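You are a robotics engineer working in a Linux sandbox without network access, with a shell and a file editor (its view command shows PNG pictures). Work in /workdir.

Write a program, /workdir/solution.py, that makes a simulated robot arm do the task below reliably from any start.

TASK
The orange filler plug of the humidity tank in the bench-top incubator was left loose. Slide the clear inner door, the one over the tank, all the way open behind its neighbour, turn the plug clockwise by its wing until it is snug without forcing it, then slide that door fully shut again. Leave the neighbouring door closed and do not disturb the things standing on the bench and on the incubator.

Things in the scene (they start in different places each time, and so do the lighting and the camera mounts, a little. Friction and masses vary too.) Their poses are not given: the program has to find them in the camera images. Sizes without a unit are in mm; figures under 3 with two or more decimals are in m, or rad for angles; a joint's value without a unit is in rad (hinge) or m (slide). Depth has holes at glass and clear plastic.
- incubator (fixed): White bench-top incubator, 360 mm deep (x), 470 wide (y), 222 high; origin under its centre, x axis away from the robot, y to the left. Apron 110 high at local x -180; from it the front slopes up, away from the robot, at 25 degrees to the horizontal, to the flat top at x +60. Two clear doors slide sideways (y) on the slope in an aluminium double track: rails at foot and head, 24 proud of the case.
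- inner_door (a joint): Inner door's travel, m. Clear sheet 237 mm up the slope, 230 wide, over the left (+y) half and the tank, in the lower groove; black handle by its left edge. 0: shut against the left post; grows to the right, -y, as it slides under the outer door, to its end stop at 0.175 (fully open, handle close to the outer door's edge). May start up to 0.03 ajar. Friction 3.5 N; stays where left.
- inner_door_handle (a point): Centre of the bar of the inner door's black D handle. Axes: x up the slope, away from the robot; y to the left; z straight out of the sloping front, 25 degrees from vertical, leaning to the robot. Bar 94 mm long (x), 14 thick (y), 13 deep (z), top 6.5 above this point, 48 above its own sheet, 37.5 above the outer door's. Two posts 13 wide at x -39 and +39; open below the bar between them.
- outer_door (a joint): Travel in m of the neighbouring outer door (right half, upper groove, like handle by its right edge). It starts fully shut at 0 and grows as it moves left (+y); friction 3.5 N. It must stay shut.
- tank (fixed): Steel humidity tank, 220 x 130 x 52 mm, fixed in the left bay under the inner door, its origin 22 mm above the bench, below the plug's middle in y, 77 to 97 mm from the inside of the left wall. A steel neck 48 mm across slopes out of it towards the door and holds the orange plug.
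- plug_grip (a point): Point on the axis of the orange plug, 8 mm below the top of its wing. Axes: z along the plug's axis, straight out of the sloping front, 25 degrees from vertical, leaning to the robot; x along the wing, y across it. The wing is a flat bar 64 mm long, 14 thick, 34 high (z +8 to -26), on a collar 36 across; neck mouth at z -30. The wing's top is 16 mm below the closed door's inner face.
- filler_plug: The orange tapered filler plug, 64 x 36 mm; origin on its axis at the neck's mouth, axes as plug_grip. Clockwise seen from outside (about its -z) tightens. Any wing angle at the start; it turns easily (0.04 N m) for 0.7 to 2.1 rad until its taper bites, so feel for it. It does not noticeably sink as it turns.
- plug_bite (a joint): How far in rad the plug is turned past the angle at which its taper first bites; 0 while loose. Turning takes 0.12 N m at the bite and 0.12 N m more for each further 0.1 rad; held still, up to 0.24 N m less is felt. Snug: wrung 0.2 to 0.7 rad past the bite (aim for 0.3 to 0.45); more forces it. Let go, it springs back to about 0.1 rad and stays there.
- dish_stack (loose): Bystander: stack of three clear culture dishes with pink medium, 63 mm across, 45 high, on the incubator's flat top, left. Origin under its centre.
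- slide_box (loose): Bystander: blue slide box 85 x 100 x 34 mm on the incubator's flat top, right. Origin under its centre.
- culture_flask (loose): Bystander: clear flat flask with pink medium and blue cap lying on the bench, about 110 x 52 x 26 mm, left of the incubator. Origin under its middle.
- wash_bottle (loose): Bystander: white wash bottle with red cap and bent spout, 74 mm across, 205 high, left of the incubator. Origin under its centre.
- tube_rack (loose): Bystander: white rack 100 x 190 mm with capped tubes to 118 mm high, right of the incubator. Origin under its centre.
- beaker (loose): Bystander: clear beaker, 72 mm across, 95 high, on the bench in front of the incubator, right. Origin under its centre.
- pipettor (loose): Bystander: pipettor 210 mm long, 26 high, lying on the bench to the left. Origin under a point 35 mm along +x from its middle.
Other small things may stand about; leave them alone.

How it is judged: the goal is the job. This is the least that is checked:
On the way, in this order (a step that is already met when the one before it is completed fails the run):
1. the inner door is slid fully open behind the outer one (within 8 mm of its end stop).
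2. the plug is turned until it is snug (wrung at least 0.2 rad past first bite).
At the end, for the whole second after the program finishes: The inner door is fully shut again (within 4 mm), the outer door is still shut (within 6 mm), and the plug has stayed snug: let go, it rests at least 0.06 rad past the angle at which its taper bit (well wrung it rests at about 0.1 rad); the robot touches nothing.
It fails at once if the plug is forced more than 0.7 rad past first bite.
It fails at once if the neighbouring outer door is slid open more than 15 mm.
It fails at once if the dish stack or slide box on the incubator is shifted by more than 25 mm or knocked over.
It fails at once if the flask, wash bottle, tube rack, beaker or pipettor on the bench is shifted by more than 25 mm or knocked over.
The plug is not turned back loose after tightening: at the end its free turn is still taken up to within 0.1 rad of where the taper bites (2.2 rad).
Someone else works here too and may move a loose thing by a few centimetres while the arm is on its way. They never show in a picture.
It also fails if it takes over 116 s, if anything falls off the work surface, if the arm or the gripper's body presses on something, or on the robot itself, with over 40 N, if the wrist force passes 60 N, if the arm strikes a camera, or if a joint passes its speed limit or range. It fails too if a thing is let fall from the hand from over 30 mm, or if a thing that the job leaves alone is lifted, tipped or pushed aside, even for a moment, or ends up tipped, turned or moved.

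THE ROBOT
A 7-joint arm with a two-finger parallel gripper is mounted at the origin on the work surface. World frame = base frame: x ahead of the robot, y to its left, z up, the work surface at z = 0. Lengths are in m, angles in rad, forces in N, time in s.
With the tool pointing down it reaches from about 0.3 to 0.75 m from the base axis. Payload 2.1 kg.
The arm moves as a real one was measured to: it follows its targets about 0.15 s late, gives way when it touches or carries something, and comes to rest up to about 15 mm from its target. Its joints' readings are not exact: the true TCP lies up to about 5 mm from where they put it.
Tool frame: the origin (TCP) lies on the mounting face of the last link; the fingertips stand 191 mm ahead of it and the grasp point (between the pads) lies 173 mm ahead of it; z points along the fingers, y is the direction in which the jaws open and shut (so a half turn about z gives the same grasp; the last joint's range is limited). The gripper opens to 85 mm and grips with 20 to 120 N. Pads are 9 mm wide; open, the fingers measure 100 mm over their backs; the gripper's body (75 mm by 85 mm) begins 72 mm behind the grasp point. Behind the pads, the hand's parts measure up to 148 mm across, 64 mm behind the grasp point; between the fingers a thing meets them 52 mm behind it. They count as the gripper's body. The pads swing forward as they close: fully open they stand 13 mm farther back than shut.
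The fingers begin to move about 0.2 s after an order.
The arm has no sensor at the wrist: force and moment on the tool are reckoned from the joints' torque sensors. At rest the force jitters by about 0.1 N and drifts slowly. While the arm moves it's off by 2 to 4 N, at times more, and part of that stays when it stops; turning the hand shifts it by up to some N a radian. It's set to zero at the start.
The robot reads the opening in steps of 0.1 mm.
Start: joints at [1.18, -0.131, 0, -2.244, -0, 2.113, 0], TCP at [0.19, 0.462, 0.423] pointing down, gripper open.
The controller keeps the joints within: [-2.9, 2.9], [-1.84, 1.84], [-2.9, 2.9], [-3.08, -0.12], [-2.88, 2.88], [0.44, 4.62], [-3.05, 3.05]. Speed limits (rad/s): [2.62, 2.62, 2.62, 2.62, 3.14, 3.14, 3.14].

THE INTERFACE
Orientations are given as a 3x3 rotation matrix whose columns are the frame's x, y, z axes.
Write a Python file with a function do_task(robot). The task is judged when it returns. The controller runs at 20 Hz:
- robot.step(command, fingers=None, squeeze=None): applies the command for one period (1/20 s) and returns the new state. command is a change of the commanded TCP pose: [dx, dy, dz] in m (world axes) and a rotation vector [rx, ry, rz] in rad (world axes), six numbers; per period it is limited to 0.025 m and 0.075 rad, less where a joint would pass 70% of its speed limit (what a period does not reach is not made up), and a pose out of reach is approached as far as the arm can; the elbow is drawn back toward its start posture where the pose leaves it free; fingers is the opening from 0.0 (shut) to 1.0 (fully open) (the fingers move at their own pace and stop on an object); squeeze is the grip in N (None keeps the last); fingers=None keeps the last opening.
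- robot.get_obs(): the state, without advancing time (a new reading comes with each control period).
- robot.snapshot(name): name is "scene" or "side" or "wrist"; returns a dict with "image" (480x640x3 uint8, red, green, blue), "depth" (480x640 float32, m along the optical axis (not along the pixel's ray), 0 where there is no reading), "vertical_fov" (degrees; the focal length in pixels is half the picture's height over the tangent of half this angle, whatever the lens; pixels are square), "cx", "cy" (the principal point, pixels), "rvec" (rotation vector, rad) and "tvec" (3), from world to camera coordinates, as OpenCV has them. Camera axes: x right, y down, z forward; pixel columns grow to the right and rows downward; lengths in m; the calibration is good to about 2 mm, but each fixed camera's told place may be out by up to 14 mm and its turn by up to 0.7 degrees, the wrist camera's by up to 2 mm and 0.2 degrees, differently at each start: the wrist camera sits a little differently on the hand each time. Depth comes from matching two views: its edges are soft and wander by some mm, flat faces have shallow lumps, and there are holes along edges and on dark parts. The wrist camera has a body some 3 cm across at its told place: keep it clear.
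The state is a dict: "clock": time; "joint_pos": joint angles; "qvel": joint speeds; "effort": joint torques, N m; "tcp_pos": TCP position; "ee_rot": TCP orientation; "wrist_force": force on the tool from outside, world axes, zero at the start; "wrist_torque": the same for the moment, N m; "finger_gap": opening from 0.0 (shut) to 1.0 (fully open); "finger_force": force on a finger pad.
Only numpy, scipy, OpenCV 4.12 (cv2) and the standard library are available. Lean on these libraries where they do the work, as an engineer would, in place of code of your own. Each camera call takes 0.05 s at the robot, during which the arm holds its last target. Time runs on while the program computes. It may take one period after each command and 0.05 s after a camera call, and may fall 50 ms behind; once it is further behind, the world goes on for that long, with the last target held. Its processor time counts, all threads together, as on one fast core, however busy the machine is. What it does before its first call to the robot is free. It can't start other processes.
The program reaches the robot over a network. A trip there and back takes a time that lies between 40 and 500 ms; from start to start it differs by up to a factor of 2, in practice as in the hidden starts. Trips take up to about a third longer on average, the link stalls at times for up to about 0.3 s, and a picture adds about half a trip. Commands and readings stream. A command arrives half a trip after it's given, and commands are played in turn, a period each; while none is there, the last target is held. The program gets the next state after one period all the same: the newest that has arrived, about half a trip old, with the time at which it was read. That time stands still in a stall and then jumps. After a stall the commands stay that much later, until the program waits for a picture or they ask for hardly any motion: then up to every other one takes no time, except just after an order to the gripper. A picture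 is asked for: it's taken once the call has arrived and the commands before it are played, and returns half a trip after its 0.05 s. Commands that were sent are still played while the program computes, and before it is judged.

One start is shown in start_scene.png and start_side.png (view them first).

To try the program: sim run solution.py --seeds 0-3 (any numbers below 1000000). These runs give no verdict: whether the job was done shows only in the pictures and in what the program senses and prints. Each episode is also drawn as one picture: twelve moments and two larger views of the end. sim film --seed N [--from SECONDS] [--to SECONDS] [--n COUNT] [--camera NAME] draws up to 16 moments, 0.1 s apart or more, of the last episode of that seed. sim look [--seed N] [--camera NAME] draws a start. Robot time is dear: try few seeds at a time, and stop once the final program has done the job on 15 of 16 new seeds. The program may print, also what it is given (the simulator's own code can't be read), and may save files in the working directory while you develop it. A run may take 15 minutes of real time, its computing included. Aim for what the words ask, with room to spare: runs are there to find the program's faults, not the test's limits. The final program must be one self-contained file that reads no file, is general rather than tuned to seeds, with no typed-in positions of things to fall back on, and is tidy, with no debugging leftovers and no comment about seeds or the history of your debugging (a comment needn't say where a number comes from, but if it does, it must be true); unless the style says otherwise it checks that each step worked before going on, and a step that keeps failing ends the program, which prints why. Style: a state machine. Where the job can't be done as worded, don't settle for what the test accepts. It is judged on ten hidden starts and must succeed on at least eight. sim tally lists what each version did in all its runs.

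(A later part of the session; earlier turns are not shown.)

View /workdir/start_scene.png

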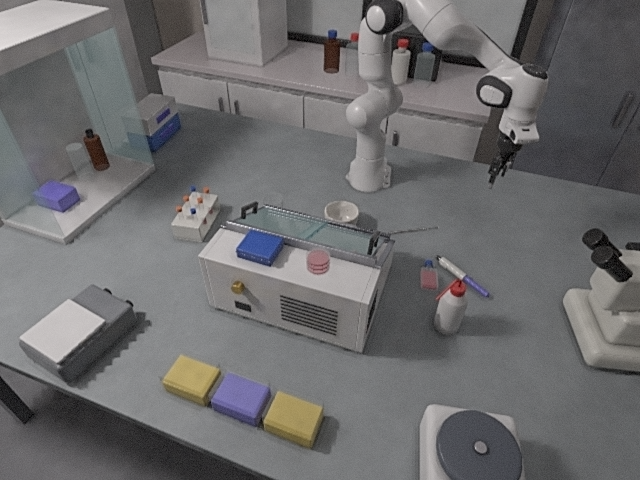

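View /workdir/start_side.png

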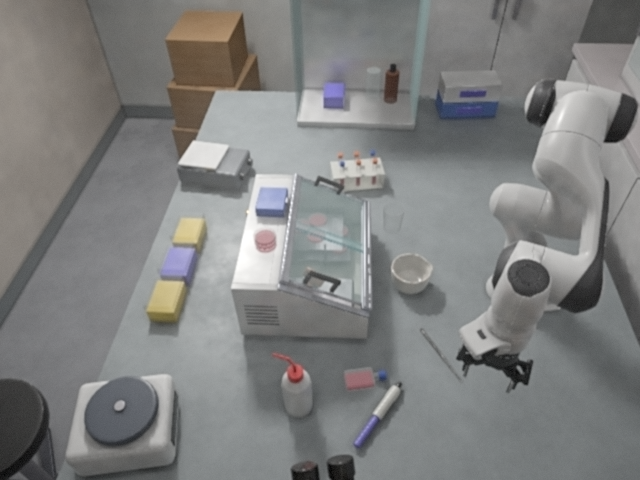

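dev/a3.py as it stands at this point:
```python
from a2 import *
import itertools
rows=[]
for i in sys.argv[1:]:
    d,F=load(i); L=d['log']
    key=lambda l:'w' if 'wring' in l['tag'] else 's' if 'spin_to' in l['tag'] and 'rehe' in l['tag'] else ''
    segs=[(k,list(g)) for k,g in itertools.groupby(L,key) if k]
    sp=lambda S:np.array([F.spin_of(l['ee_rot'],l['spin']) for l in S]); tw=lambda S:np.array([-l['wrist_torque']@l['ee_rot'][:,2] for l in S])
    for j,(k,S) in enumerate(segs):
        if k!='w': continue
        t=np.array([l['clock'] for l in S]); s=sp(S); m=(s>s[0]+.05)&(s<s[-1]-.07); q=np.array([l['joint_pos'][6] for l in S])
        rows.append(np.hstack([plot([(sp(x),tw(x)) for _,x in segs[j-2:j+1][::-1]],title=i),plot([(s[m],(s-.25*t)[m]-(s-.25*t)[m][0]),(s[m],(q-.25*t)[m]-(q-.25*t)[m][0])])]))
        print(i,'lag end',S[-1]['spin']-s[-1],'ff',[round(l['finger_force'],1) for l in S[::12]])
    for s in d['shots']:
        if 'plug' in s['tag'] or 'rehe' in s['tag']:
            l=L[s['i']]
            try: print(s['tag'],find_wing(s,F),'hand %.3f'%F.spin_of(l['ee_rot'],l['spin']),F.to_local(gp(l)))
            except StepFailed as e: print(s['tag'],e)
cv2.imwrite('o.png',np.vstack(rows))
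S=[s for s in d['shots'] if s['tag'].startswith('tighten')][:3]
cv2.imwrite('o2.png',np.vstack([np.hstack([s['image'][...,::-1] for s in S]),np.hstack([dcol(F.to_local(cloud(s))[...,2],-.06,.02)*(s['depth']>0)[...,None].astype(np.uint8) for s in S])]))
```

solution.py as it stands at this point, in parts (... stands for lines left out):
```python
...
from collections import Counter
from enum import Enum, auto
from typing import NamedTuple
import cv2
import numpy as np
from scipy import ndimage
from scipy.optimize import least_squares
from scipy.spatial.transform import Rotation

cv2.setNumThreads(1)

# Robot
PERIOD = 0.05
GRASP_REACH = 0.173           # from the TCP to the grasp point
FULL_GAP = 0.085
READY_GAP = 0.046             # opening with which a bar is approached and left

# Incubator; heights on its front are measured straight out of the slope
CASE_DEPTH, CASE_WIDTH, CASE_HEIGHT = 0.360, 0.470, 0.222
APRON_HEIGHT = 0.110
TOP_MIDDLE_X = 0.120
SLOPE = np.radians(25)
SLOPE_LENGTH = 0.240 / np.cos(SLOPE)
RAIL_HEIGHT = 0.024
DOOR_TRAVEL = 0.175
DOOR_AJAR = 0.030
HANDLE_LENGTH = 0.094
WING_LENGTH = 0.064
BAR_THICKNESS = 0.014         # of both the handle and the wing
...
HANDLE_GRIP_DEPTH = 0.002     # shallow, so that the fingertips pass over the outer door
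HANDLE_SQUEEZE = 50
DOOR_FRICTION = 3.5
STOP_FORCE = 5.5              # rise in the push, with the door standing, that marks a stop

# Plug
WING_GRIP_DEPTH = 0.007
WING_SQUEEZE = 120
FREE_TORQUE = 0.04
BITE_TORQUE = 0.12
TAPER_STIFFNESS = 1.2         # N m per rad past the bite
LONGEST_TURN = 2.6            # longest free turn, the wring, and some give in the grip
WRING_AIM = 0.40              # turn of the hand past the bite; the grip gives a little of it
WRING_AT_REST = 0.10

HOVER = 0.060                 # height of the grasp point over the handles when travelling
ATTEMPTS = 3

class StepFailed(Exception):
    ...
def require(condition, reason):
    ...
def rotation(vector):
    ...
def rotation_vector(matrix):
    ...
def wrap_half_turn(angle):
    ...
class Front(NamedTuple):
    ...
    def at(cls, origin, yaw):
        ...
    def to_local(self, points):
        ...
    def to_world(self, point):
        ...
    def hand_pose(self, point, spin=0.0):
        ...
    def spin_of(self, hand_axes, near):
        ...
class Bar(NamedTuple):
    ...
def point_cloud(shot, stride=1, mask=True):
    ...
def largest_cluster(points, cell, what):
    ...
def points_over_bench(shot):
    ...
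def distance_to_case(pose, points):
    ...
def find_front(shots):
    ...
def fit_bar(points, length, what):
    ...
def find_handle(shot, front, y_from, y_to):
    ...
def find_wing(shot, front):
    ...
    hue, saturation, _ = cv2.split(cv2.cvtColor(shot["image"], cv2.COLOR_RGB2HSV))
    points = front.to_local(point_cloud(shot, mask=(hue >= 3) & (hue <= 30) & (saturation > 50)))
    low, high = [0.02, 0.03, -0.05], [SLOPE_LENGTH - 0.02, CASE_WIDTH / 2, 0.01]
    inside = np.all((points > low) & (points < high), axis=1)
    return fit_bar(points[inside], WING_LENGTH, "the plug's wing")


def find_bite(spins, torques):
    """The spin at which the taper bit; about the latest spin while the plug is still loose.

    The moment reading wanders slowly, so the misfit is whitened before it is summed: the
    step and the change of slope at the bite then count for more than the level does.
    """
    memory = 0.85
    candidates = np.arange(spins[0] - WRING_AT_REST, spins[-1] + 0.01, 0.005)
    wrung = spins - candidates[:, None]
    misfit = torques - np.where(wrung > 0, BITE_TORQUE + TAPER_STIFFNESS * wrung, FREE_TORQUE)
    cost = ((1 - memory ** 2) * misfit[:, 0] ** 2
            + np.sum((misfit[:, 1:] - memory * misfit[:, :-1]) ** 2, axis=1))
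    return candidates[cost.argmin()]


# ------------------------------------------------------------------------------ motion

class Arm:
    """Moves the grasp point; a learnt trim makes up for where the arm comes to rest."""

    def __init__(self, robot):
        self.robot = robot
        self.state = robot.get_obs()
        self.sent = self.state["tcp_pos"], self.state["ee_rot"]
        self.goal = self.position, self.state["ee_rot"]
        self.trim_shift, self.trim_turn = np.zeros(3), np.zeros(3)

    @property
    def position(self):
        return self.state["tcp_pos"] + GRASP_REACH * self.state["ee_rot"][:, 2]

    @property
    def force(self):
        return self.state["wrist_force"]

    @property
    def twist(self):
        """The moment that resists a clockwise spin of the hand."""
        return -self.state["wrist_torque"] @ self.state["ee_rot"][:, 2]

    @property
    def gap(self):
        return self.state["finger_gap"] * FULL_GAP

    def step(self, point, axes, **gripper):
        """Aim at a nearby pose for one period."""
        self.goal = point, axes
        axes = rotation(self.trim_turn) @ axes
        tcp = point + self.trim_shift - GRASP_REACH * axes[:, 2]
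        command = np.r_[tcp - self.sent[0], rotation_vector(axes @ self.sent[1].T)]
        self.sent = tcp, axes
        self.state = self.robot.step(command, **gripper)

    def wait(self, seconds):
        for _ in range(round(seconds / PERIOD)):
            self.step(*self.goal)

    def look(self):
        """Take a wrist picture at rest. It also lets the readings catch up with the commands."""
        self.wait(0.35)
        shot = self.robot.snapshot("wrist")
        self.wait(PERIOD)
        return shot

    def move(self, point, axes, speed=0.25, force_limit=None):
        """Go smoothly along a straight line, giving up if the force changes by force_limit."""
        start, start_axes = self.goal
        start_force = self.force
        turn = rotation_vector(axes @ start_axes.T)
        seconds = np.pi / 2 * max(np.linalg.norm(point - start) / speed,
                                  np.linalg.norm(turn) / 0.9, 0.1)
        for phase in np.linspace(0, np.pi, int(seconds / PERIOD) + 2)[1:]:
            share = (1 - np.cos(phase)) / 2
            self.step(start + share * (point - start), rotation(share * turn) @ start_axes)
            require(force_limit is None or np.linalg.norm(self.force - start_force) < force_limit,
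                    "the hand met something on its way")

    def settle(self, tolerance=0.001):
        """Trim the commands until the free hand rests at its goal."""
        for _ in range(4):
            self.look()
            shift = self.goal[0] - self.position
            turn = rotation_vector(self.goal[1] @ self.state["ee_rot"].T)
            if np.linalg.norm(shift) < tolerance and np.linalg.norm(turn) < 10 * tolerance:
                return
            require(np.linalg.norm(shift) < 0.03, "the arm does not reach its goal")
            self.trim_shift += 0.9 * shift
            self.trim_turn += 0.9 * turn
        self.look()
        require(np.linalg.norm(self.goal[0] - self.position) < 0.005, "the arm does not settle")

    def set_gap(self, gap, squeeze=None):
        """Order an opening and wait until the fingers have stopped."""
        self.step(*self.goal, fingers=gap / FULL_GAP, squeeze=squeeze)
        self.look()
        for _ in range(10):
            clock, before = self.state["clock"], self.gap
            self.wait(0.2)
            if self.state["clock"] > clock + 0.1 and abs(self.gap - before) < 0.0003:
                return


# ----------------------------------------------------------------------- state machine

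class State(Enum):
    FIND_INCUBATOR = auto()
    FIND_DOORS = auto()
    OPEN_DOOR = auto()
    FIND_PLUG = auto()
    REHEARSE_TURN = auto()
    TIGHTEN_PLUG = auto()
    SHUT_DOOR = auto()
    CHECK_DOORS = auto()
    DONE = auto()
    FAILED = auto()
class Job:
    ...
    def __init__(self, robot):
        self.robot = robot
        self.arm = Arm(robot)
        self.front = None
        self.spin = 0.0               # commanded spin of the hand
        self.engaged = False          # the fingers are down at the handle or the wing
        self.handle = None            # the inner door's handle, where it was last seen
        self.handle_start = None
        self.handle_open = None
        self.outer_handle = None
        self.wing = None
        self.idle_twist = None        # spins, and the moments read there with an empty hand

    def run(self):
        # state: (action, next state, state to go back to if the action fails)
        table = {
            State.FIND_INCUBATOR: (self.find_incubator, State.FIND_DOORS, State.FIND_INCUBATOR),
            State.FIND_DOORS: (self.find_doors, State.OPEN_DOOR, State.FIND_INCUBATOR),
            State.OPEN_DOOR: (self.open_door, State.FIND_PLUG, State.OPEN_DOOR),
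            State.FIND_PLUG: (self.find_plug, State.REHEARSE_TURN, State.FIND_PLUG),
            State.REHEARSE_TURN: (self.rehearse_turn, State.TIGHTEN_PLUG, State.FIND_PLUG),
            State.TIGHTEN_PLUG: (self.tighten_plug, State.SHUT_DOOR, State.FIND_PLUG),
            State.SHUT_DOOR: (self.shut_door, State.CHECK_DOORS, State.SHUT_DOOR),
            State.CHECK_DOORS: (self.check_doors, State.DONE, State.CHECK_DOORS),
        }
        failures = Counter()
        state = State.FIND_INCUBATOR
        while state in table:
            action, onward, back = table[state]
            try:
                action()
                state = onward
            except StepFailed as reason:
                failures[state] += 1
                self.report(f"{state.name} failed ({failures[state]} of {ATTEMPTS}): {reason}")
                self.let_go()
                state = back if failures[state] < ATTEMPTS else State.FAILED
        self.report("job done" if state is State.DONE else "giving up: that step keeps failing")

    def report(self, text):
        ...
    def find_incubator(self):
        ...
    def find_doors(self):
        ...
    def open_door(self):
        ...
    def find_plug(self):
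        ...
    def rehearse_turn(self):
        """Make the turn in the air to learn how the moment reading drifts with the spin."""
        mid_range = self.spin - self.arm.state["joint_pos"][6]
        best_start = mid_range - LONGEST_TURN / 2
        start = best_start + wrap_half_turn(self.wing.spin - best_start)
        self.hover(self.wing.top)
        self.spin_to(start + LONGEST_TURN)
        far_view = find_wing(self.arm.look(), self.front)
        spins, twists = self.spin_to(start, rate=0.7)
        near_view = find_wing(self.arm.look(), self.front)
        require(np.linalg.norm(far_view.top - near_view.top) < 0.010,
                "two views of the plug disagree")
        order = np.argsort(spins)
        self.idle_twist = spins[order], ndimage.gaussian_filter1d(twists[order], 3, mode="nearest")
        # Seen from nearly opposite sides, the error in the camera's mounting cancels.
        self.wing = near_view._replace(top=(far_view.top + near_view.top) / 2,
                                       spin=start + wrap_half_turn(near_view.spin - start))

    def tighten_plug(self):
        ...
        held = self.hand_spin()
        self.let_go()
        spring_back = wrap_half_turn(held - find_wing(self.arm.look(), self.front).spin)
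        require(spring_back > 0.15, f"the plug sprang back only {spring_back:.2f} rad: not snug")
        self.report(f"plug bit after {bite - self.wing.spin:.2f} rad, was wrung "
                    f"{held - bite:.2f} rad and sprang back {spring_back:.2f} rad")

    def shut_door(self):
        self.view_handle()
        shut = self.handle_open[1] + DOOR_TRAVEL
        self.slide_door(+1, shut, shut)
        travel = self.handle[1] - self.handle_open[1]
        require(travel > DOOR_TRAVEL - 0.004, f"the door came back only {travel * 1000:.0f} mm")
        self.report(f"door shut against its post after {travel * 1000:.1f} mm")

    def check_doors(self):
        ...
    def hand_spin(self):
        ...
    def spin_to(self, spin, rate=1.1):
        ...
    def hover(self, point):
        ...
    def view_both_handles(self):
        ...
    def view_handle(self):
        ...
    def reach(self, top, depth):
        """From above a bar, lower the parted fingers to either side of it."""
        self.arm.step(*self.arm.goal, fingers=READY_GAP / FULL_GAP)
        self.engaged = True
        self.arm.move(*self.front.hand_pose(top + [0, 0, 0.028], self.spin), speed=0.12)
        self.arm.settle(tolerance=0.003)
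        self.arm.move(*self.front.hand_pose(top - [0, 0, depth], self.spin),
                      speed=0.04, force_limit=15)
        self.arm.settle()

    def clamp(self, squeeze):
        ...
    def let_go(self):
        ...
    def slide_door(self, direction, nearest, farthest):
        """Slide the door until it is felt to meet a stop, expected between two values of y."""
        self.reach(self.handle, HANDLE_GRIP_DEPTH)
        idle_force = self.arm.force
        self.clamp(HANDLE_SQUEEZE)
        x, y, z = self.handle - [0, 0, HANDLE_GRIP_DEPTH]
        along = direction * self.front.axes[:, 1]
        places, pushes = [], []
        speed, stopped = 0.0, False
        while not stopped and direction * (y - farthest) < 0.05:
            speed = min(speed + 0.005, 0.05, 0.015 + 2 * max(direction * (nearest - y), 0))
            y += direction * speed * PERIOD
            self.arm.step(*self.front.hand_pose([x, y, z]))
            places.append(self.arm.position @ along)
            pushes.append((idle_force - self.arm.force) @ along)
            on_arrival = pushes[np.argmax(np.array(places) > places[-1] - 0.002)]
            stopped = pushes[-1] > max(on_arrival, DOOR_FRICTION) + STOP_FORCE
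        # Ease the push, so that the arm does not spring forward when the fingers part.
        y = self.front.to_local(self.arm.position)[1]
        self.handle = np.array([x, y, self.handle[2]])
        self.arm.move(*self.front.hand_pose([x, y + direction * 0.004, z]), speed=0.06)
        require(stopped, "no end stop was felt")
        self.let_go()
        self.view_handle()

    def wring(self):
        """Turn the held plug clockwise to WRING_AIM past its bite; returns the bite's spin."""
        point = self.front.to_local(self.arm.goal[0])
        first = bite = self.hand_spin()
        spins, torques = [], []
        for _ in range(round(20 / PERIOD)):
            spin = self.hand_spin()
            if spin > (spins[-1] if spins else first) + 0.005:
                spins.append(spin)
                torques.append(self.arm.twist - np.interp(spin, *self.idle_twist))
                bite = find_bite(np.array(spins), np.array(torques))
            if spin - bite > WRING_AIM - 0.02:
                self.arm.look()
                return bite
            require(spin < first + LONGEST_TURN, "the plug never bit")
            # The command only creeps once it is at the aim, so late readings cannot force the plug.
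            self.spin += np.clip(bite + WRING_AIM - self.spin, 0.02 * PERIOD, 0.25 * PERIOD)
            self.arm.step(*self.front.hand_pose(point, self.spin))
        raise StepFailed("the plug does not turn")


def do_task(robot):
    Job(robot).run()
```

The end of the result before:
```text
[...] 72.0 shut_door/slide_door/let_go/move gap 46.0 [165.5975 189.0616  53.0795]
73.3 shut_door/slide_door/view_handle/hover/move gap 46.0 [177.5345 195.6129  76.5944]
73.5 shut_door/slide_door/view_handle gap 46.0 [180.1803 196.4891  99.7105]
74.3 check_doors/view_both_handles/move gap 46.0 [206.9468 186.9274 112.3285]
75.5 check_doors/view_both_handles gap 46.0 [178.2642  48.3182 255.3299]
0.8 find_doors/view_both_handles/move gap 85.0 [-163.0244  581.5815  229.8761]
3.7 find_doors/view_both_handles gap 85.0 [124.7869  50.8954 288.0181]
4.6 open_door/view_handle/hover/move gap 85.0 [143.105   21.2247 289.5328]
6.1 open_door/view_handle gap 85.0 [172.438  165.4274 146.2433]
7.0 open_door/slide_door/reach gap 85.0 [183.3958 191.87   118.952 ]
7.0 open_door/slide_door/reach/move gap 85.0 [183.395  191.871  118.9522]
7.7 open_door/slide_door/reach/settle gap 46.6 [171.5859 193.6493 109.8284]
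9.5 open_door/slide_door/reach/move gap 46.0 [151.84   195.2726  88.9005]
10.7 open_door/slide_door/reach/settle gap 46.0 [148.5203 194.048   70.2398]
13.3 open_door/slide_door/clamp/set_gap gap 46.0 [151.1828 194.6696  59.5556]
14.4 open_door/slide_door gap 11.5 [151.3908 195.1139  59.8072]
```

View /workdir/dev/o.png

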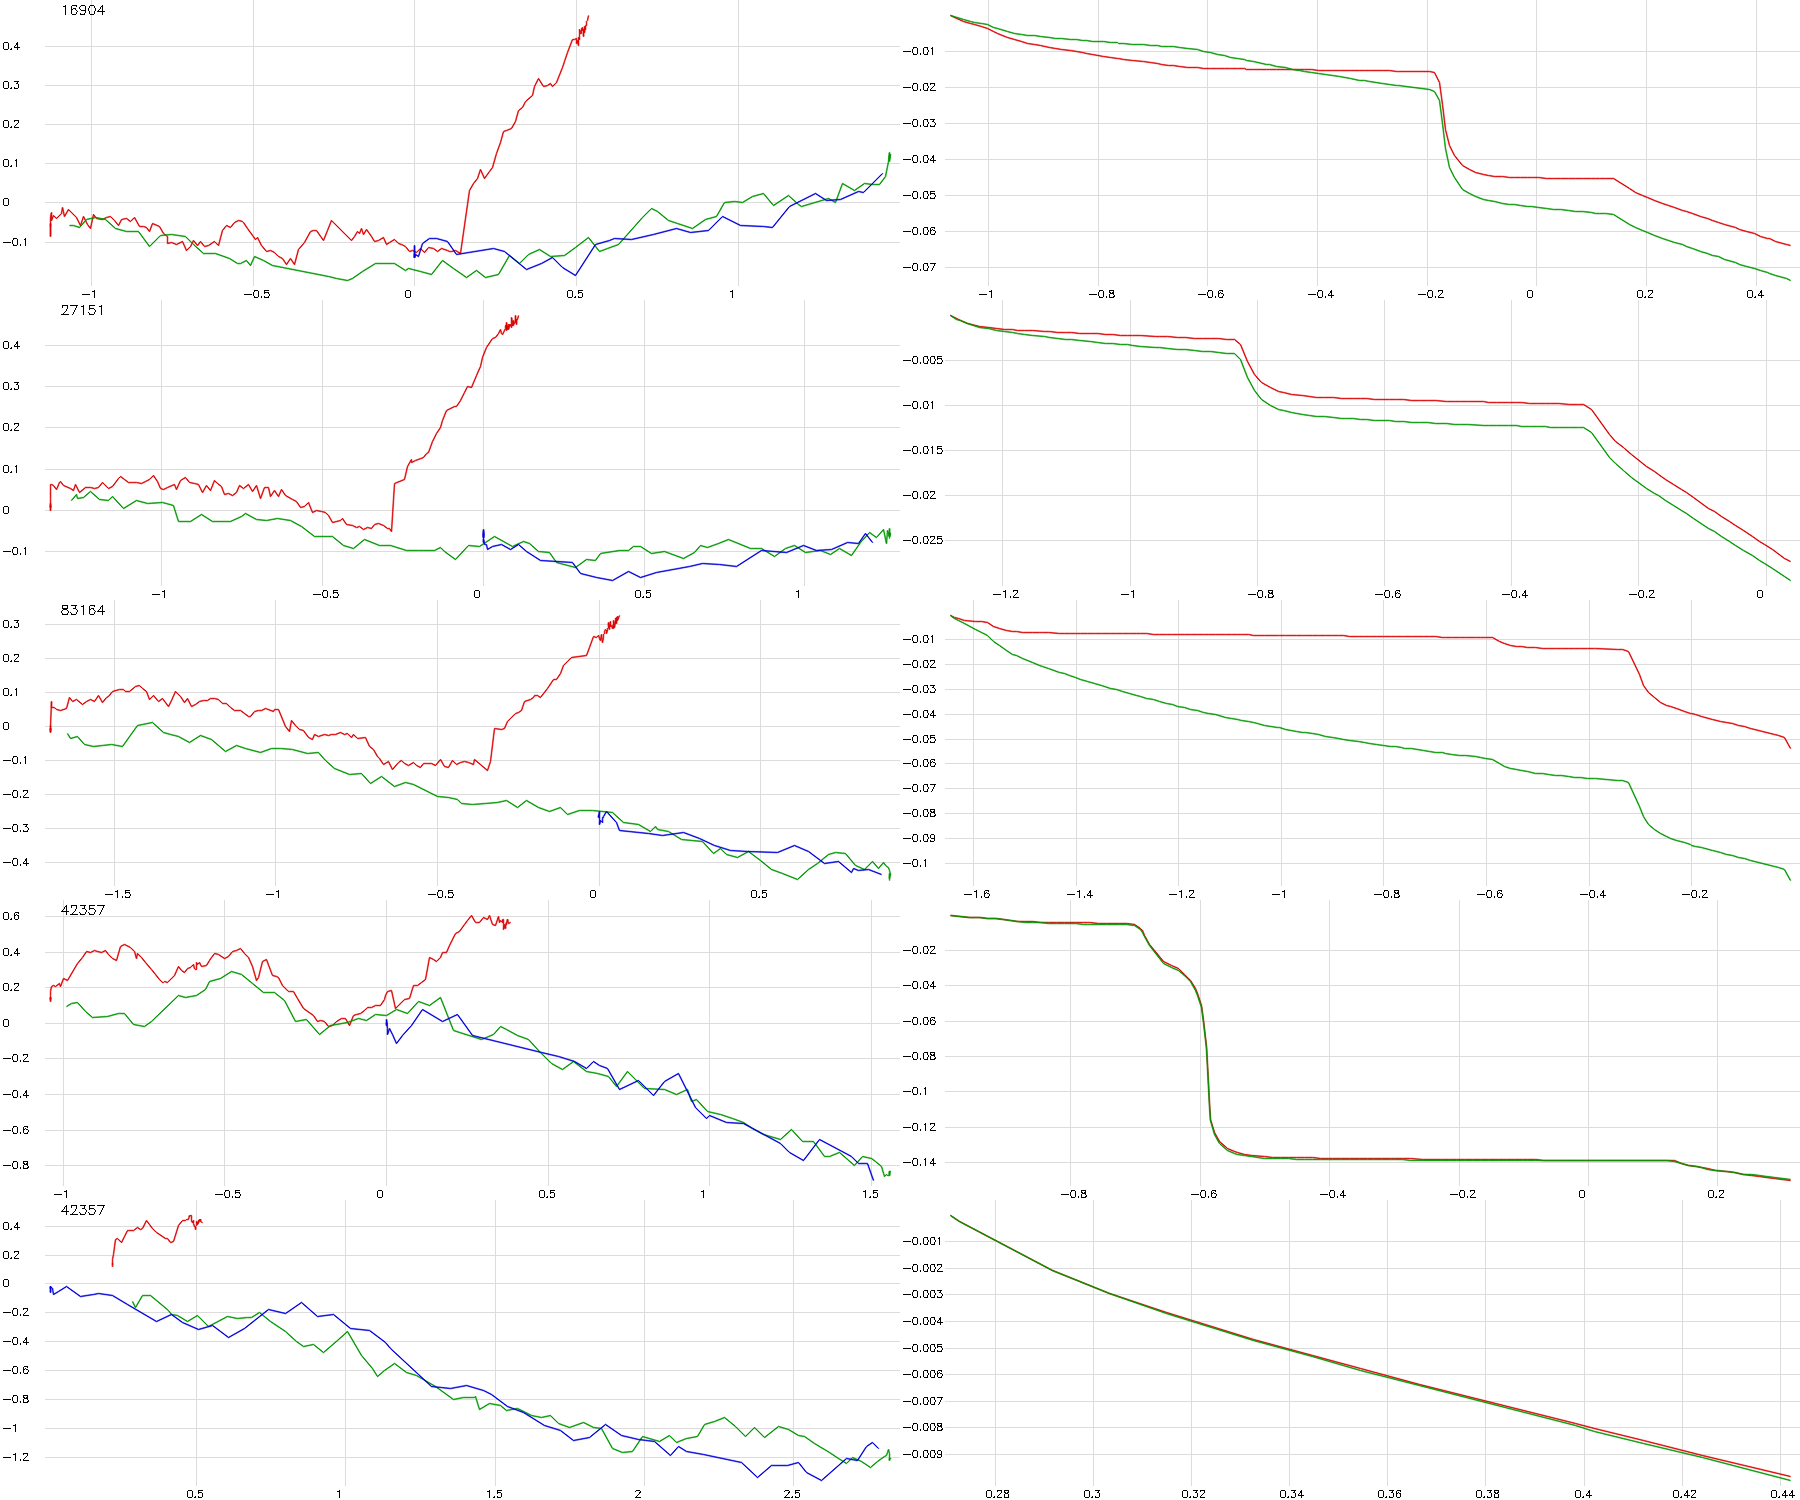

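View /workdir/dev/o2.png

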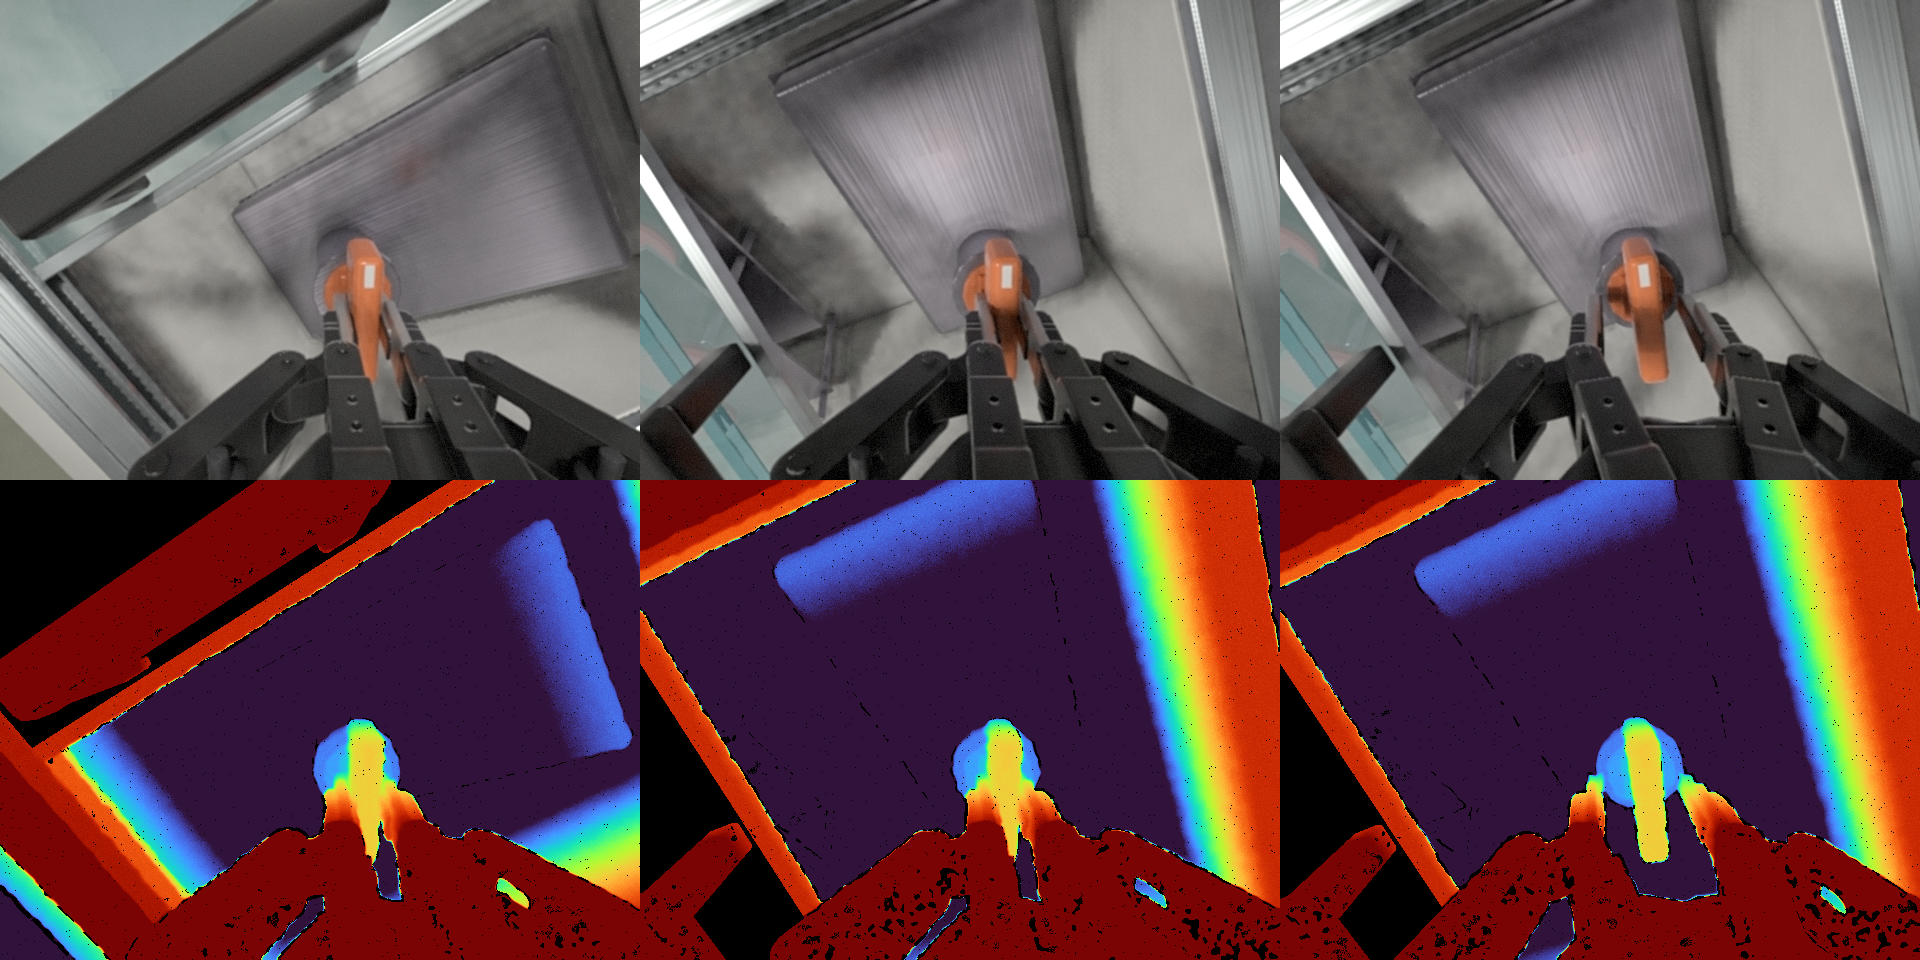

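```bash
cd /workdir; head -8 dev/ed.py > dev/edh.py; cat dev/edh.py > dev/ed2.py; cat >> dev/ed2.py <<'E'
rep("READY_GAP = 0.046 ","READY_GAP = 0.052 ")
between("LONGEST_TURN =","HOVER =",'''SURELY_LOOSE = 0.6            # a little under the shortest free turn
LONGEST_TURN = 2.6            # the longest free turn, the wring and the give
TURN_RATE = 0.25
WRING_AIM = 0.38
WRING_ENOUGH = 0.30
WRING_GUARD = 0.50            # the most that the torque reading is allowed to show
WRING_AT_REST = 0.10
ARM_GIVE, GRIP_GIVE = 0.045, 0.025    # turn lost in each under a snug plug's torque

''')
rep('''def find_bite(spins, torques):''','''def bite_from_torque(spins, torques):''')
rep("def settle(self, tolerance=0.001)","def settle(self, tolerance)")
rep("self.arm.settle(tolerance=0.003)","self.arm.settle(tolerance=0.004)")
rep("self.arm.settle()","self.arm.settle(tolerance=0.0015)")
rep("direction * 0.004","direction * 0.006")
rep("    TIGHTEN_PLUG = auto()\n","    AIM_AT_WING = auto()\n    TIGHTEN_PLUG = auto()\n    CHECK_PLUG = auto()\n")
rep('''        self.wing = None
''','''        self.wing = None              # as seen before the hand is lined up with it
        self.plug_top = None
        self.last_spin = None         # the plug is never turned past this
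        self.bite = None              # the spin up to which the plug is known to be loose
        self.wrung_to = None          # the plug's spin just before it was let go
''')
between("            State.REHEARSE_TURN: (","            State.SHUT_DOOR: (",'''            State.REHEARSE_TURN: (self.rehearse_turn, State.AIM_AT_WING, State.FIND_PLUG),
            State.AIM_AT_WING: (self.aim_at_wing, State.TIGHTEN_PLUG, State.AIM_AT_WING),
            State.TIGHTEN_PLUG: (self.tighten_plug, State.CHECK_PLUG, State.AIM_AT_WING),
            State.CHECK_PLUG: (self.check_plug, State.SHUT_DOOR, State.AIM_AT_WING),
''')
between("        self.hover(self.wing.top)","    def shut_door",'''        self.bite, self.last_spin = start + SURELY_LOOSE, start + LONGEST_TURN
        self.hover(self.wing.top)
        self.spin_to(self.last_spin)
        self.wing = find_wing(self.arm.look(), self.front)
        spins, twists = self.spin_to(start, rate=0.7)
        order = np.argsort(spins)
        self.idle_twist = spins[order], ndimage.gaussian_filter1d(twists[order], 3, mode="nearest")

    def aim_at_wing(self):
        wing = find_wing(self.arm.look(), self.front)
        require(np.linalg.norm(wing.top - self.wing.top) < 0.012, "two views of the plug disagree")
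        # Seen from opposite sides, the error in the camera's mounting cancels.
        self.plug_top = (wing.top + self.wing.top) / 2
        self.spin_to(self.spin + wrap_half_turn(wing.spin - self.spin))

    def tighten_plug(self):
        self.reach(self.plug_top, WING_GRIP_DEPTH)
        self.clamp(WING_SQUEEZE)
        start = self.spin
        self.wring()
        self.wrung_to = self.hand_spin() - GRIP_GIVE
        self.report(f"plug turned {self.wrung_to - start:.2f} rad, "
                    f"{self.wrung_to - self.bite:.2f} rad past where it was felt to bite")
        self.let_go()

    def check_plug(self):
        """Tell how far the plug was wrung from how far it has sprung back."""
        spring_back = wrap_half_turn(self.wrung_to - find_wing(self.arm.look(), self.front).spin)
        wrung = spring_back + np.clip(spring_back, 0, WRING_AT_REST)
        self.bite = self.wrung_to - wrung
        require(wrung >= WRING_ENOUGH, f"the plug sprang back only {spring_back:.2f} rad")
        self.report(f"plug snug: its spring-back shows a wring of {wrung:.2f} rad")

''')
between("    def wring(self)","def do_task",'''    def wring(self):
        """Turn the held plug clockwise, at a steady rate, to WRING_AIM past its bite.

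        The hand keeps pace with its commands while the plug is loose. The taper's rising
        torque makes the wrist give, so the hand runs some 5% slow from the bite on. A stall
        of the link also slows it, which can only end the turn early. The noisier torque
        reading is a second guard against forcing the plug.
        """
        point = self.front.to_local(self.arm.goal[0])
        clock, spin = self.arm.state["clock"], self.hand_spin()
        spins, torques = [], []
        end = self.spin + TURN_RATE
        while self.spin < end:
            self.spin = min(self.spin + TURN_RATE * PERIOD, end)
            self.arm.step(*self.front.hand_pose(point, self.spin))
            elapsed = self.arm.state["clock"] - clock
            if elapsed > 0.8 * PERIOD:
                pace = (self.hand_spin() - spin) / elapsed / TURN_RATE
                clock, spin = self.arm.state["clock"], self.hand_spin()
                if abs(pace - 1) < 0.02:
                    self.bite = max(self.bite, spin)
                if pace > 0.5:
                    spins.append(spin)
                    torques.append(self.arm.twist - np.interp(spin, *self.idle_twist))
            aim = self.bite + WRING_AIM
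            if spins:
                aim = min(aim, bite_from_torque(np.array(spins), np.array(torques)) + WRING_GUARD)
            end = min(aim + ARM_GIVE + GRIP_GIVE, self.last_spin)
        self.arm.look()


''')
rep("end = self.spin + TURN_RATE\n","end = self.last_spin\n")
open('solution.py','w').write(s)
E
python3 dev/ed2.py; mkdir -p dev/old; mv dev/r_* dev/old;  cat solution.py dev/wrap.py > dev/t.py; sim run dev/t.py --seeds 5-8; cd dev; python3 a3.py $(ls r_*|tr -dc '0-9\n') >log.txt
```

View /workdir/dev/o.png

```text
seed 5: ran (78.13 s)
  peaks (forces smoothed over 0.04 s; joint_speed as a share of its limit): {'wrist_N': 15.18, 'joint_speed': 0.33}
  printed:
    [ 24.5 s] door open at its stop after 162.0 mm
    [ 50.5 s] plug turned 1.54 rad, 0.37 rad past where it was felt to bite
    [ 54.8 s] plug snug: its spring-back shows a wring of 0.36 rad
    [ 74.3 s] door shut against its post after 176.4 mm
    [ 76.5 s] job done
    id 42357 q [-0.16 -0.83 -0.42 -2.57 -0.24  2.04 -1.24] [ 1.18  0.06  0.23 -2.24  0.3   2.96  1.34]
seed 6: ran (74.88 s, 0.05 s of it while the program computed)
  peaks (forces smoothed over 0.04 s; joint_speed as a share of its limit): {'wrist_N': 14.65, 'joint_speed': 0.34}
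  printed:
    [ 21.9 s] door open at its stop after 146.2 mm
    [ 47.9 s] plug turned 2.10 rad, 0.38 rad past where it was felt to bite
    [ 52.0 s] plug snug: its spring-back shows a wring of 0.39 rad
    [ 71.4 s] door shut against its post after 176.4 mm
    [ 73.3 s] job done
    id 467 q [-0.12 -0.77 -0.33 -2.54 -0.31  2.05 -1.18] [ 1.18  0.14  0.2  -2.24  0.11  2.92  1.31]
seed 7: ran (72.61 s, 0.07 s of it while the program computed)
  peaks (forces smoothed over 0.04 s; joint_speed as a share of its limit): {'wrist_N': 14.76, 'joint_speed': 0.35}
  printed:
    [ 22.4 s] door open at its stop after 164.1 mm
    [ 48.1 s] plug turned 2.49 rad, 0.39 rad past where it was felt to bite
    [ 51.9 s] plug snug: its spring-back shows a wring of 0.38 rad
    [ 69.2 s] door shut against its post after 175.9 mm
    [ 71.1 s] job done
    id 2320 q [ 0.02 -0.72 -0.25 -2.5  -0.4   2.06 -1.48] [ 1.18  0.2   0.15 -2.13  0.    2.86  1.08]
seed 8: ran (74.93 s, 0.06 s of it while the program computed)
  peaks (forces smoothed over 0.04 s; joint_speed as a share of its limit): {'wrist_N': 16.5, 'joint_speed': 0.33}
  printed:
    [ 24.2 s] door open at its stop after 161.9 mm
    [ 48.3 s] plug turned 1.49 rad, 0.39 rad past where it was felt to bite
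    [ 52.4 s] plug snug: its spring-back shows a wring of 0.40 rad
    [ 71.2 s] door shut against its post after 176.5 mm
    [ 73.3 s] job done
    id 23692 q [-0.09 -0.78 -0.35 -2.54 -0.29  2.07 -0.67] [ 1.18  0.08  0.28 -2.24  0.13  2.95  1.75]
seed 5 drawn, picture: /workdir/pics/film_16_5.png
seed 6 drawn, picture: /workdir/pics/film_16_6.png
seed 7 drawn, picture: /workdir/pics/film_16_7.png
seed 8 drawn, picture: /workdir/pics/film_16_8.png
4 run
```

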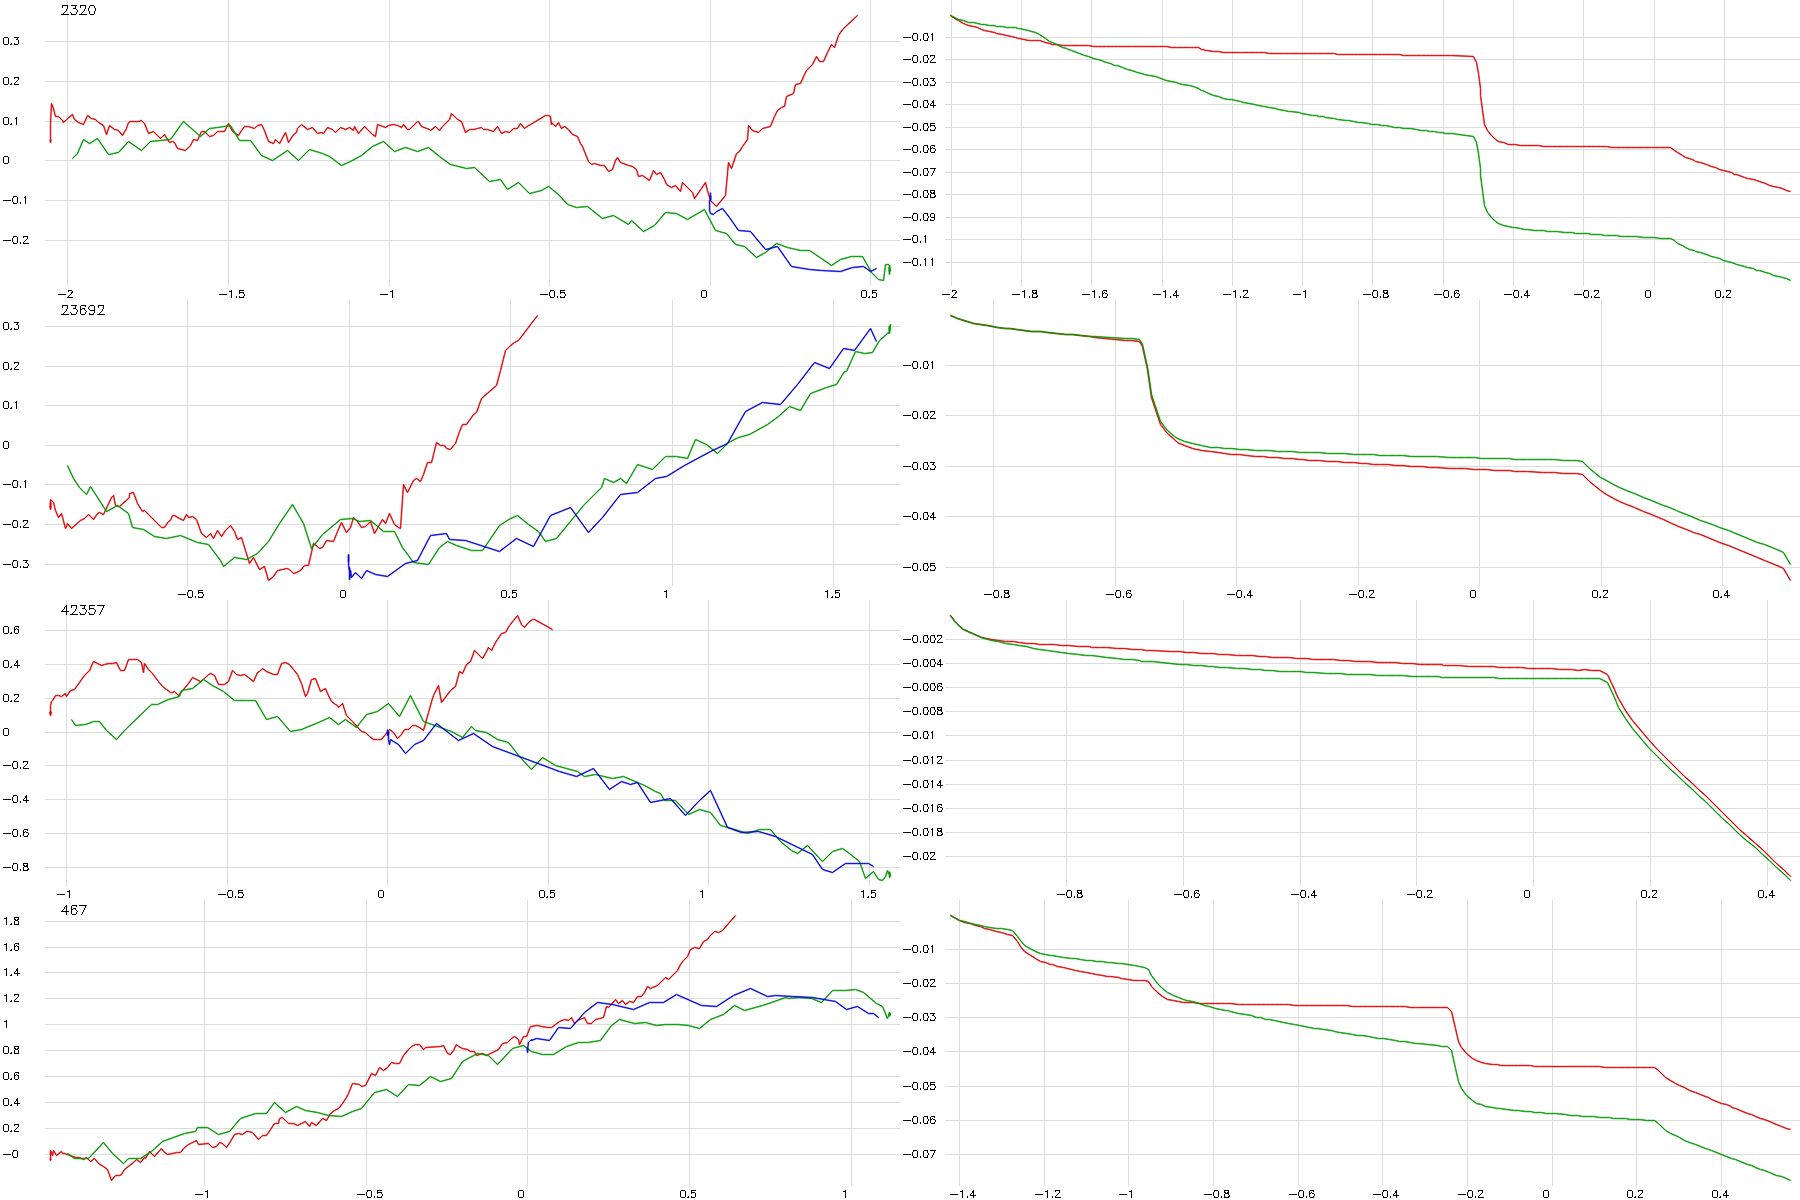

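```bash
cd /workdir; cat solution.py dev/wrap.py > dev/t2.py; cat >> dev/t2.py <<'E'
_w=Job.wring; _n=[0,0]
def _wr(s):
    global WRING_AIM
    WRING_AIM=0.38 if _n[0] else 0.22; _n[0]+=1; _w(s)
Job.wring=_wr
_s=Job.slide_door
def _sl(s,d,a,b):
    if d>0 and not _n[1]: _n[1]=1; return _s(s,d,a-.06,b-.06)
    return _s(s,d,a,b)
Job.slide_door=_sl
E
sim run dev/t2.py --seeds 9; sed -n '/^class Job/,$p' solution.py
```

```text
seed 9: ran (100.52 s, 0.06 s of it while the program computed)
  peaks (forces smoothed over 0.04 s; joint_speed as a share of its limit): {'wrist_N': 14.61, 'joint_speed': 0.35}
  printed:
    [ 23.7 s] door open at its stop after 171.9 mm
    [ 47.0 s] plug turned 0.97 rad, 0.22 rad past where it was felt to bite
    [ 50.9 s] CHECK_PLUG failed (1 of 3): the plug sprang back only 0.13 rad
    [ 60.7 s] plug turned 0.27 rad, 0.38 rad past where it was felt to bite
    [ 64.6 s] plug snug: its spring-back shows a wring of 0.39 rad
    [ 81.2 s] SHUT_DOOR failed (1 of 3): no end stop was felt
    [ 97.0 s] door shut against its post after 176.4 mm
    [ 99.0 s] job done
    id 3674 q [-0.24 -0.79 -0.41 -2.56 -0.25  2.05 -0.48] [ 1.18  0.14  0.28 -2.24  0.29  2.93  2.81]
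seed 9 drawn, picture: /workdir/pics/film_17_9.png
1 run
class Job:
    """One method per state. Points are in the front's frame."""

    def __init__(self, robot):
        self.robot = robot
        self.arm = Arm(robot)
        self.front = None
        self.spin = 0.0               # commanded spin of the hand
        self.engaged = False          # the fingers are down at the handle or the wing
        self.handle = None            # the inner door's handle, where it was last seen
        self.handle_start = None
        self.handle_open = None
        self.outer_handle = None
        self.wing = None              # as seen before the hand is lined up with it
        self.plug_top = None
        self.last_spin = None         # the plug is never turned past this
        self.bite = None              # the spin up to which the plug is known to be loose
        self.wrung_to = None          # the plug's spin just before it was let go
        self.idle_twist = None        # spins, and the moments read there with an empty hand

    def run(self):
        # state: (action, next state, state to go back to if the action fails)
        table = {
            State.FIND_INCUBATOR: (self.find_incubator, State.FIND_DOORS, State.FIND_INCUBATOR),
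            State.FIND_DOORS: (self.find_doors, State.OPEN_DOOR, State.FIND_INCUBATOR),
            State.OPEN_DOOR: (self.open_door, State.FIND_PLUG, State.OPEN_DOOR),
            State.FIND_PLUG: (self.find_plug, State.REHEARSE_TURN, State.FIND_PLUG),
            State.REHEARSE_TURN: (self.rehearse_turn, State.AIM_AT_WING, State.FIND_PLUG),
            State.AIM_AT_WING: (self.aim_at_wing, State.TIGHTEN_PLUG, State.AIM_AT_WING),
            State.TIGHTEN_PLUG: (self.tighten_plug, State.CHECK_PLUG, State.AIM_AT_WING),
            State.CHECK_PLUG: (self.check_plug, State.SHUT_DOOR, State.AIM_AT_WING),
            State.SHUT_DOOR: (self.shut_door, State.CHECK_DOORS, State.SHUT_DOOR),
            State.CHECK_DOORS: (self.check_doors, State.DONE, State.CHECK_DOORS),
        }
        failures = Counter()
        state = State.FIND_INCUBATOR
        while state in table:
            action, onward, back = table[state]
            try:
                action()
                state = onward
            except StepFailed as reason:
                failures[state] += 1
                self.report(f"{state.name} failed ({failures[state]} of {ATTEMPTS}): {reason}")
                self.let_go()
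                state = back if failures[state] < ATTEMPTS else State.FAILED
        self.report("job done" if state is State.DONE else "giving up: that step keeps failing")

    def report(self, text):
        print(f"[{self.arm.state['clock']:5.1f} s] {text}")

    # States

    def find_incubator(self):
        self.front = find_front([self.robot.snapshot(name) for name in ("scene", "side")])

    def find_doors(self):
        """Find both handles, and square the front's frame to the line between them."""
        inner, outer = (self.front.to_world(handle) for handle in self.view_both_handles())
        across = inner - outer
        self.front = Front.at(self.front.origin, np.arctan2(-across[0], across[1]))
        self.handle = self.front.to_local(inner)
        self.outer_handle = self.front.to_local(outer)

    def open_door(self):
        self.view_handle()
        if self.handle_start is None:
            self.handle_start = self.handle
        farthest = self.handle_start[1] - DOOR_TRAVEL
        self.slide_door(-1, farthest + DOOR_AJAR, farthest)
        travel = self.handle_start[1] - self.handle[1]
        require(travel > DOOR_TRAVEL - DOOR_AJAR - 0.004,
                f"the door stuck after {travel * 1000:.0f} mm")
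        self.handle_open = self.handle
        self.report(f"door open at its stop after {travel * 1000:.1f} mm")

    def find_plug(self):
        self.hover([self.handle[0], self.handle[1] + 0.6 * DOOR_TRAVEL])
        self.wing = find_wing(self.arm.look(), self.front)

    def rehearse_turn(self):
        """Make the turn in the air to learn how the moment reading drifts with the spin."""
        mid_range = self.spin - self.arm.state["joint_pos"][6]
        best_start = mid_range - LONGEST_TURN / 2
        start = best_start + wrap_half_turn(self.wing.spin - best_start)
        self.bite, self.last_spin = start + SURELY_LOOSE, start + LONGEST_TURN
        self.hover(self.wing.top)
        self.spin_to(self.last_spin)
        self.wing = find_wing(self.arm.look(), self.front)
        spins, twists = self.spin_to(start, rate=0.7)
        order = np.argsort(spins)
        self.idle_twist = spins[order], ndimage.gaussian_filter1d(twists[order], 3, mode="nearest")

    def aim_at_wing(self):
        wing = find_wing(self.arm.look(), self.front)
        require(np.linalg.norm(wing.top - self.wing.top) < 0.012, "two views of the plug disagree")
        # Seen from opposite sides, the error in the camera's mounting cancels.
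        self.plug_top = (wing.top + self.wing.top) / 2
        self.spin_to(self.spin + wrap_half_turn(wing.spin - self.spin))

    def tighten_plug(self):
        self.reach(self.plug_top, WING_GRIP_DEPTH)
        self.clamp(WING_SQUEEZE)
        start = self.spin
        self.wring()
        self.wrung_to = self.hand_spin() - GRIP_GIVE
        self.report(f"plug turned {self.wrung_to - start:.2f} rad, "
                    f"{self.wrung_to - self.bite:.2f} rad past where it was felt to bite")
        self.let_go()

    def check_plug(self):
        """Tell how far the plug was wrung from how far it has sprung back."""
        spring_back = wrap_half_turn(self.wrung_to - find_wing(self.arm.look(), self.front).spin)
        wrung = spring_back + np.clip(spring_back, 0, WRING_AT_REST)
        self.bite = self.wrung_to - wrung
        require(wrung >= WRING_ENOUGH, f"the plug sprang back only {spring_back:.2f} rad")
        self.report(f"plug snug: its spring-back shows a wring of {wrung:.2f} rad")

    def shut_door(self):
        self.view_handle()
        shut = self.handle_open[1] + DOOR_TRAVEL
        self.slide_door(+1, shut, shut)
        travel = self.handle[1] - self.handle_open[1]
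        require(travel > DOOR_TRAVEL - 0.004, f"the door came back only {travel * 1000:.0f} mm")
        self.report(f"door shut against its post after {travel * 1000:.1f} mm")

    def check_doors(self):
        _, outer = self.view_both_handles()
        moved = outer[1] - self.outer_handle[1]
        require(moved < 0.005, f"the outer door has moved by {moved * 1000:.0f} mm")

    # Moves

    def hand_spin(self):
        return self.front.spin_of(self.arm.state["ee_rot"], self.spin)

    def spin_to(self, spin, rate=1.1):
        """Spin the hand on the spot; returns the spins and moments read on the way."""
        point = self.front.to_local(self.arm.goal[0])
        ramp = np.linspace(self.spin, spin, int(abs(spin - self.spin) / rate / PERIOD) + 2)
        readings = []
        for eased in ndimage.uniform_filter1d(np.pad(ramp, (3, 25), "edge"), 7, mode="nearest"):
            self.spin = eased
            self.arm.step(*self.front.hand_pose(point, eased))
            readings.append((self.hand_spin(), self.arm.twist))
            if np.isclose(eased, spin) and abs(self.hand_spin() - spin) < 0.06:
                break
        return np.array(readings).T

    def hover(self, point):
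        """Travel, clear of the handles, to above a point, with the jaws opening along the track."""
        if abs(self.spin) > 0.01:
            self.spin_to(0.0)
        self.arm.move(*self.front.hand_pose([point[0], point[1], self.handle[2] + HOVER]))

    def view_both_handles(self):
        self.arm.move(*self.front.hand_pose([0.15, 0.02, 0.29]), speed=0.35)
        shot = self.arm.look()
        edge = CASE_WIDTH / 2 + 0.01
        return find_handle(shot, self.front, 0, edge), find_handle(shot, self.front, -edge, 0)

    def view_handle(self):
        """Measure the handle from a little up the slope, where the fingers do not hide it."""
        self.hover(self.handle + [0.035, 0, 0])
        y = self.handle[1]
        self.handle = find_handle(self.arm.look(), self.front, y - 0.04, y + 0.04)

    def reach(self, top, depth):
        """From above a bar, lower the parted fingers to either side of it."""
        self.arm.step(*self.arm.goal, fingers=READY_GAP / FULL_GAP)
        self.engaged = True
        self.arm.move(*self.front.hand_pose(top + [0, 0, 0.028], self.spin), speed=0.12)
        self.arm.settle(tolerance=0.004)
        self.arm.move(*self.front.hand_pose(top - [0, 0, depth], self.spin),
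                      speed=0.04, force_limit=15)
        self.arm.settle(tolerance=0.0015)

    def clamp(self, squeeze):
        self.arm.set_gap(0.0, squeeze)
        require(0.4 < self.arm.gap / BAR_THICKNESS < 1.3,  # a hard grip reads thin
                f"the fingers closed to {self.arm.gap * 1000:.0f} mm, not on the bar")

    def let_go(self):
        """Part the fingers and draw them straight out."""
        if self.engaged:
            self.arm.set_gap(READY_GAP)
            x, y, z = self.front.to_local(self.arm.goal[0])
            for height, speed in ((z + 0.03, 0.05), (self.handle[2] + HOVER, 0.15)):
                self.arm.move(*self.front.hand_pose([x, y, height], self.spin), speed=speed)
            self.engaged = False

    def slide_door(self, direction, nearest, farthest):
        """Slide the door until it is felt to meet a stop, expected between two values of y."""
        self.reach(self.handle, HANDLE_GRIP_DEPTH)
        idle_force = self.arm.force
        self.clamp(HANDLE_SQUEEZE)
        x, y, z = self.handle - [0, 0, HANDLE_GRIP_DEPTH]
        along = direction * self.front.axes[:, 1]
        places, pushes = [], []
        speed, stopped = 0.0, False
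        while not stopped and direction * (y - farthest) < 0.05:
            speed = min(speed + 0.005, 0.05, 0.015 + 2 * max(direction * (nearest - y), 0))
            y += direction * speed * PERIOD
            self.arm.step(*self.front.hand_pose([x, y, z]))
            places.append(self.arm.position @ along)
            pushes.append((idle_force - self.arm.force) @ along)
            on_arrival = pushes[np.argmax(np.array(places) > places[-1] - 0.002)]
            stopped = pushes[-1] > max(on_arrival, DOOR_FRICTION) + STOP_FORCE
        # Ease the push, so that the arm does not spring forward when the fingers part.
        y = self.front.to_local(self.arm.position)[1]
        self.handle = np.array([x, y, self.handle[2]])
        self.arm.move(*self.front.hand_pose([x, y + direction * 0.006, z]), speed=0.06)
        require(stopped, "no end stop was felt")
        self.let_go()
        self.view_handle()

    def wring(self):
        """Turn the held plug clockwise, at a steady rate, to WRING_AIM past its bite.

        The hand keeps pace with its commands while the plug is loose. The taper's rising
        torque makes the wrist give, so the hand runs some 5% slow from the bite on. A stall
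        of the link also slows it, which can only end the turn early. The noisier torque
        reading is a second guard against forcing the plug.
        """
        point = self.front.to_local(self.arm.goal[0])
        clock, spin = self.arm.state["clock"], self.hand_spin()
        spins, torques = [], []
        end = self.last_spin
        while self.spin < end:
            self.spin = min(self.spin + TURN_RATE * PERIOD, end)
            self.arm.step(*self.front.hand_pose(point, self.spin))
            elapsed = self.arm.state["clock"] - clock
            if elapsed > 0.8 * PERIOD:
                pace = (self.hand_spin() - spin) / elapsed / TURN_RATE
                clock, spin = self.arm.state["clock"], self.hand_spin()
                if abs(pace - 1) < 0.02:
                    self.bite = max(self.bite, spin)
                if pace > 0.5:
                    spins.append(spin)
                    torques.append(self.arm.twist - np.interp(spin, *self.idle_twist))
            aim = self.bite + WRING_AIM
            if spins:
                aim = min(aim, bite_from_torque(np.array(spins), np.array(torques)) + WRING_GUARD)
            end = min(aim + ARM_GIVE + GRIP_GIVE, self.last_spin)
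        self.arm.look()


def do_task(robot):
    Job(robot).run()
```

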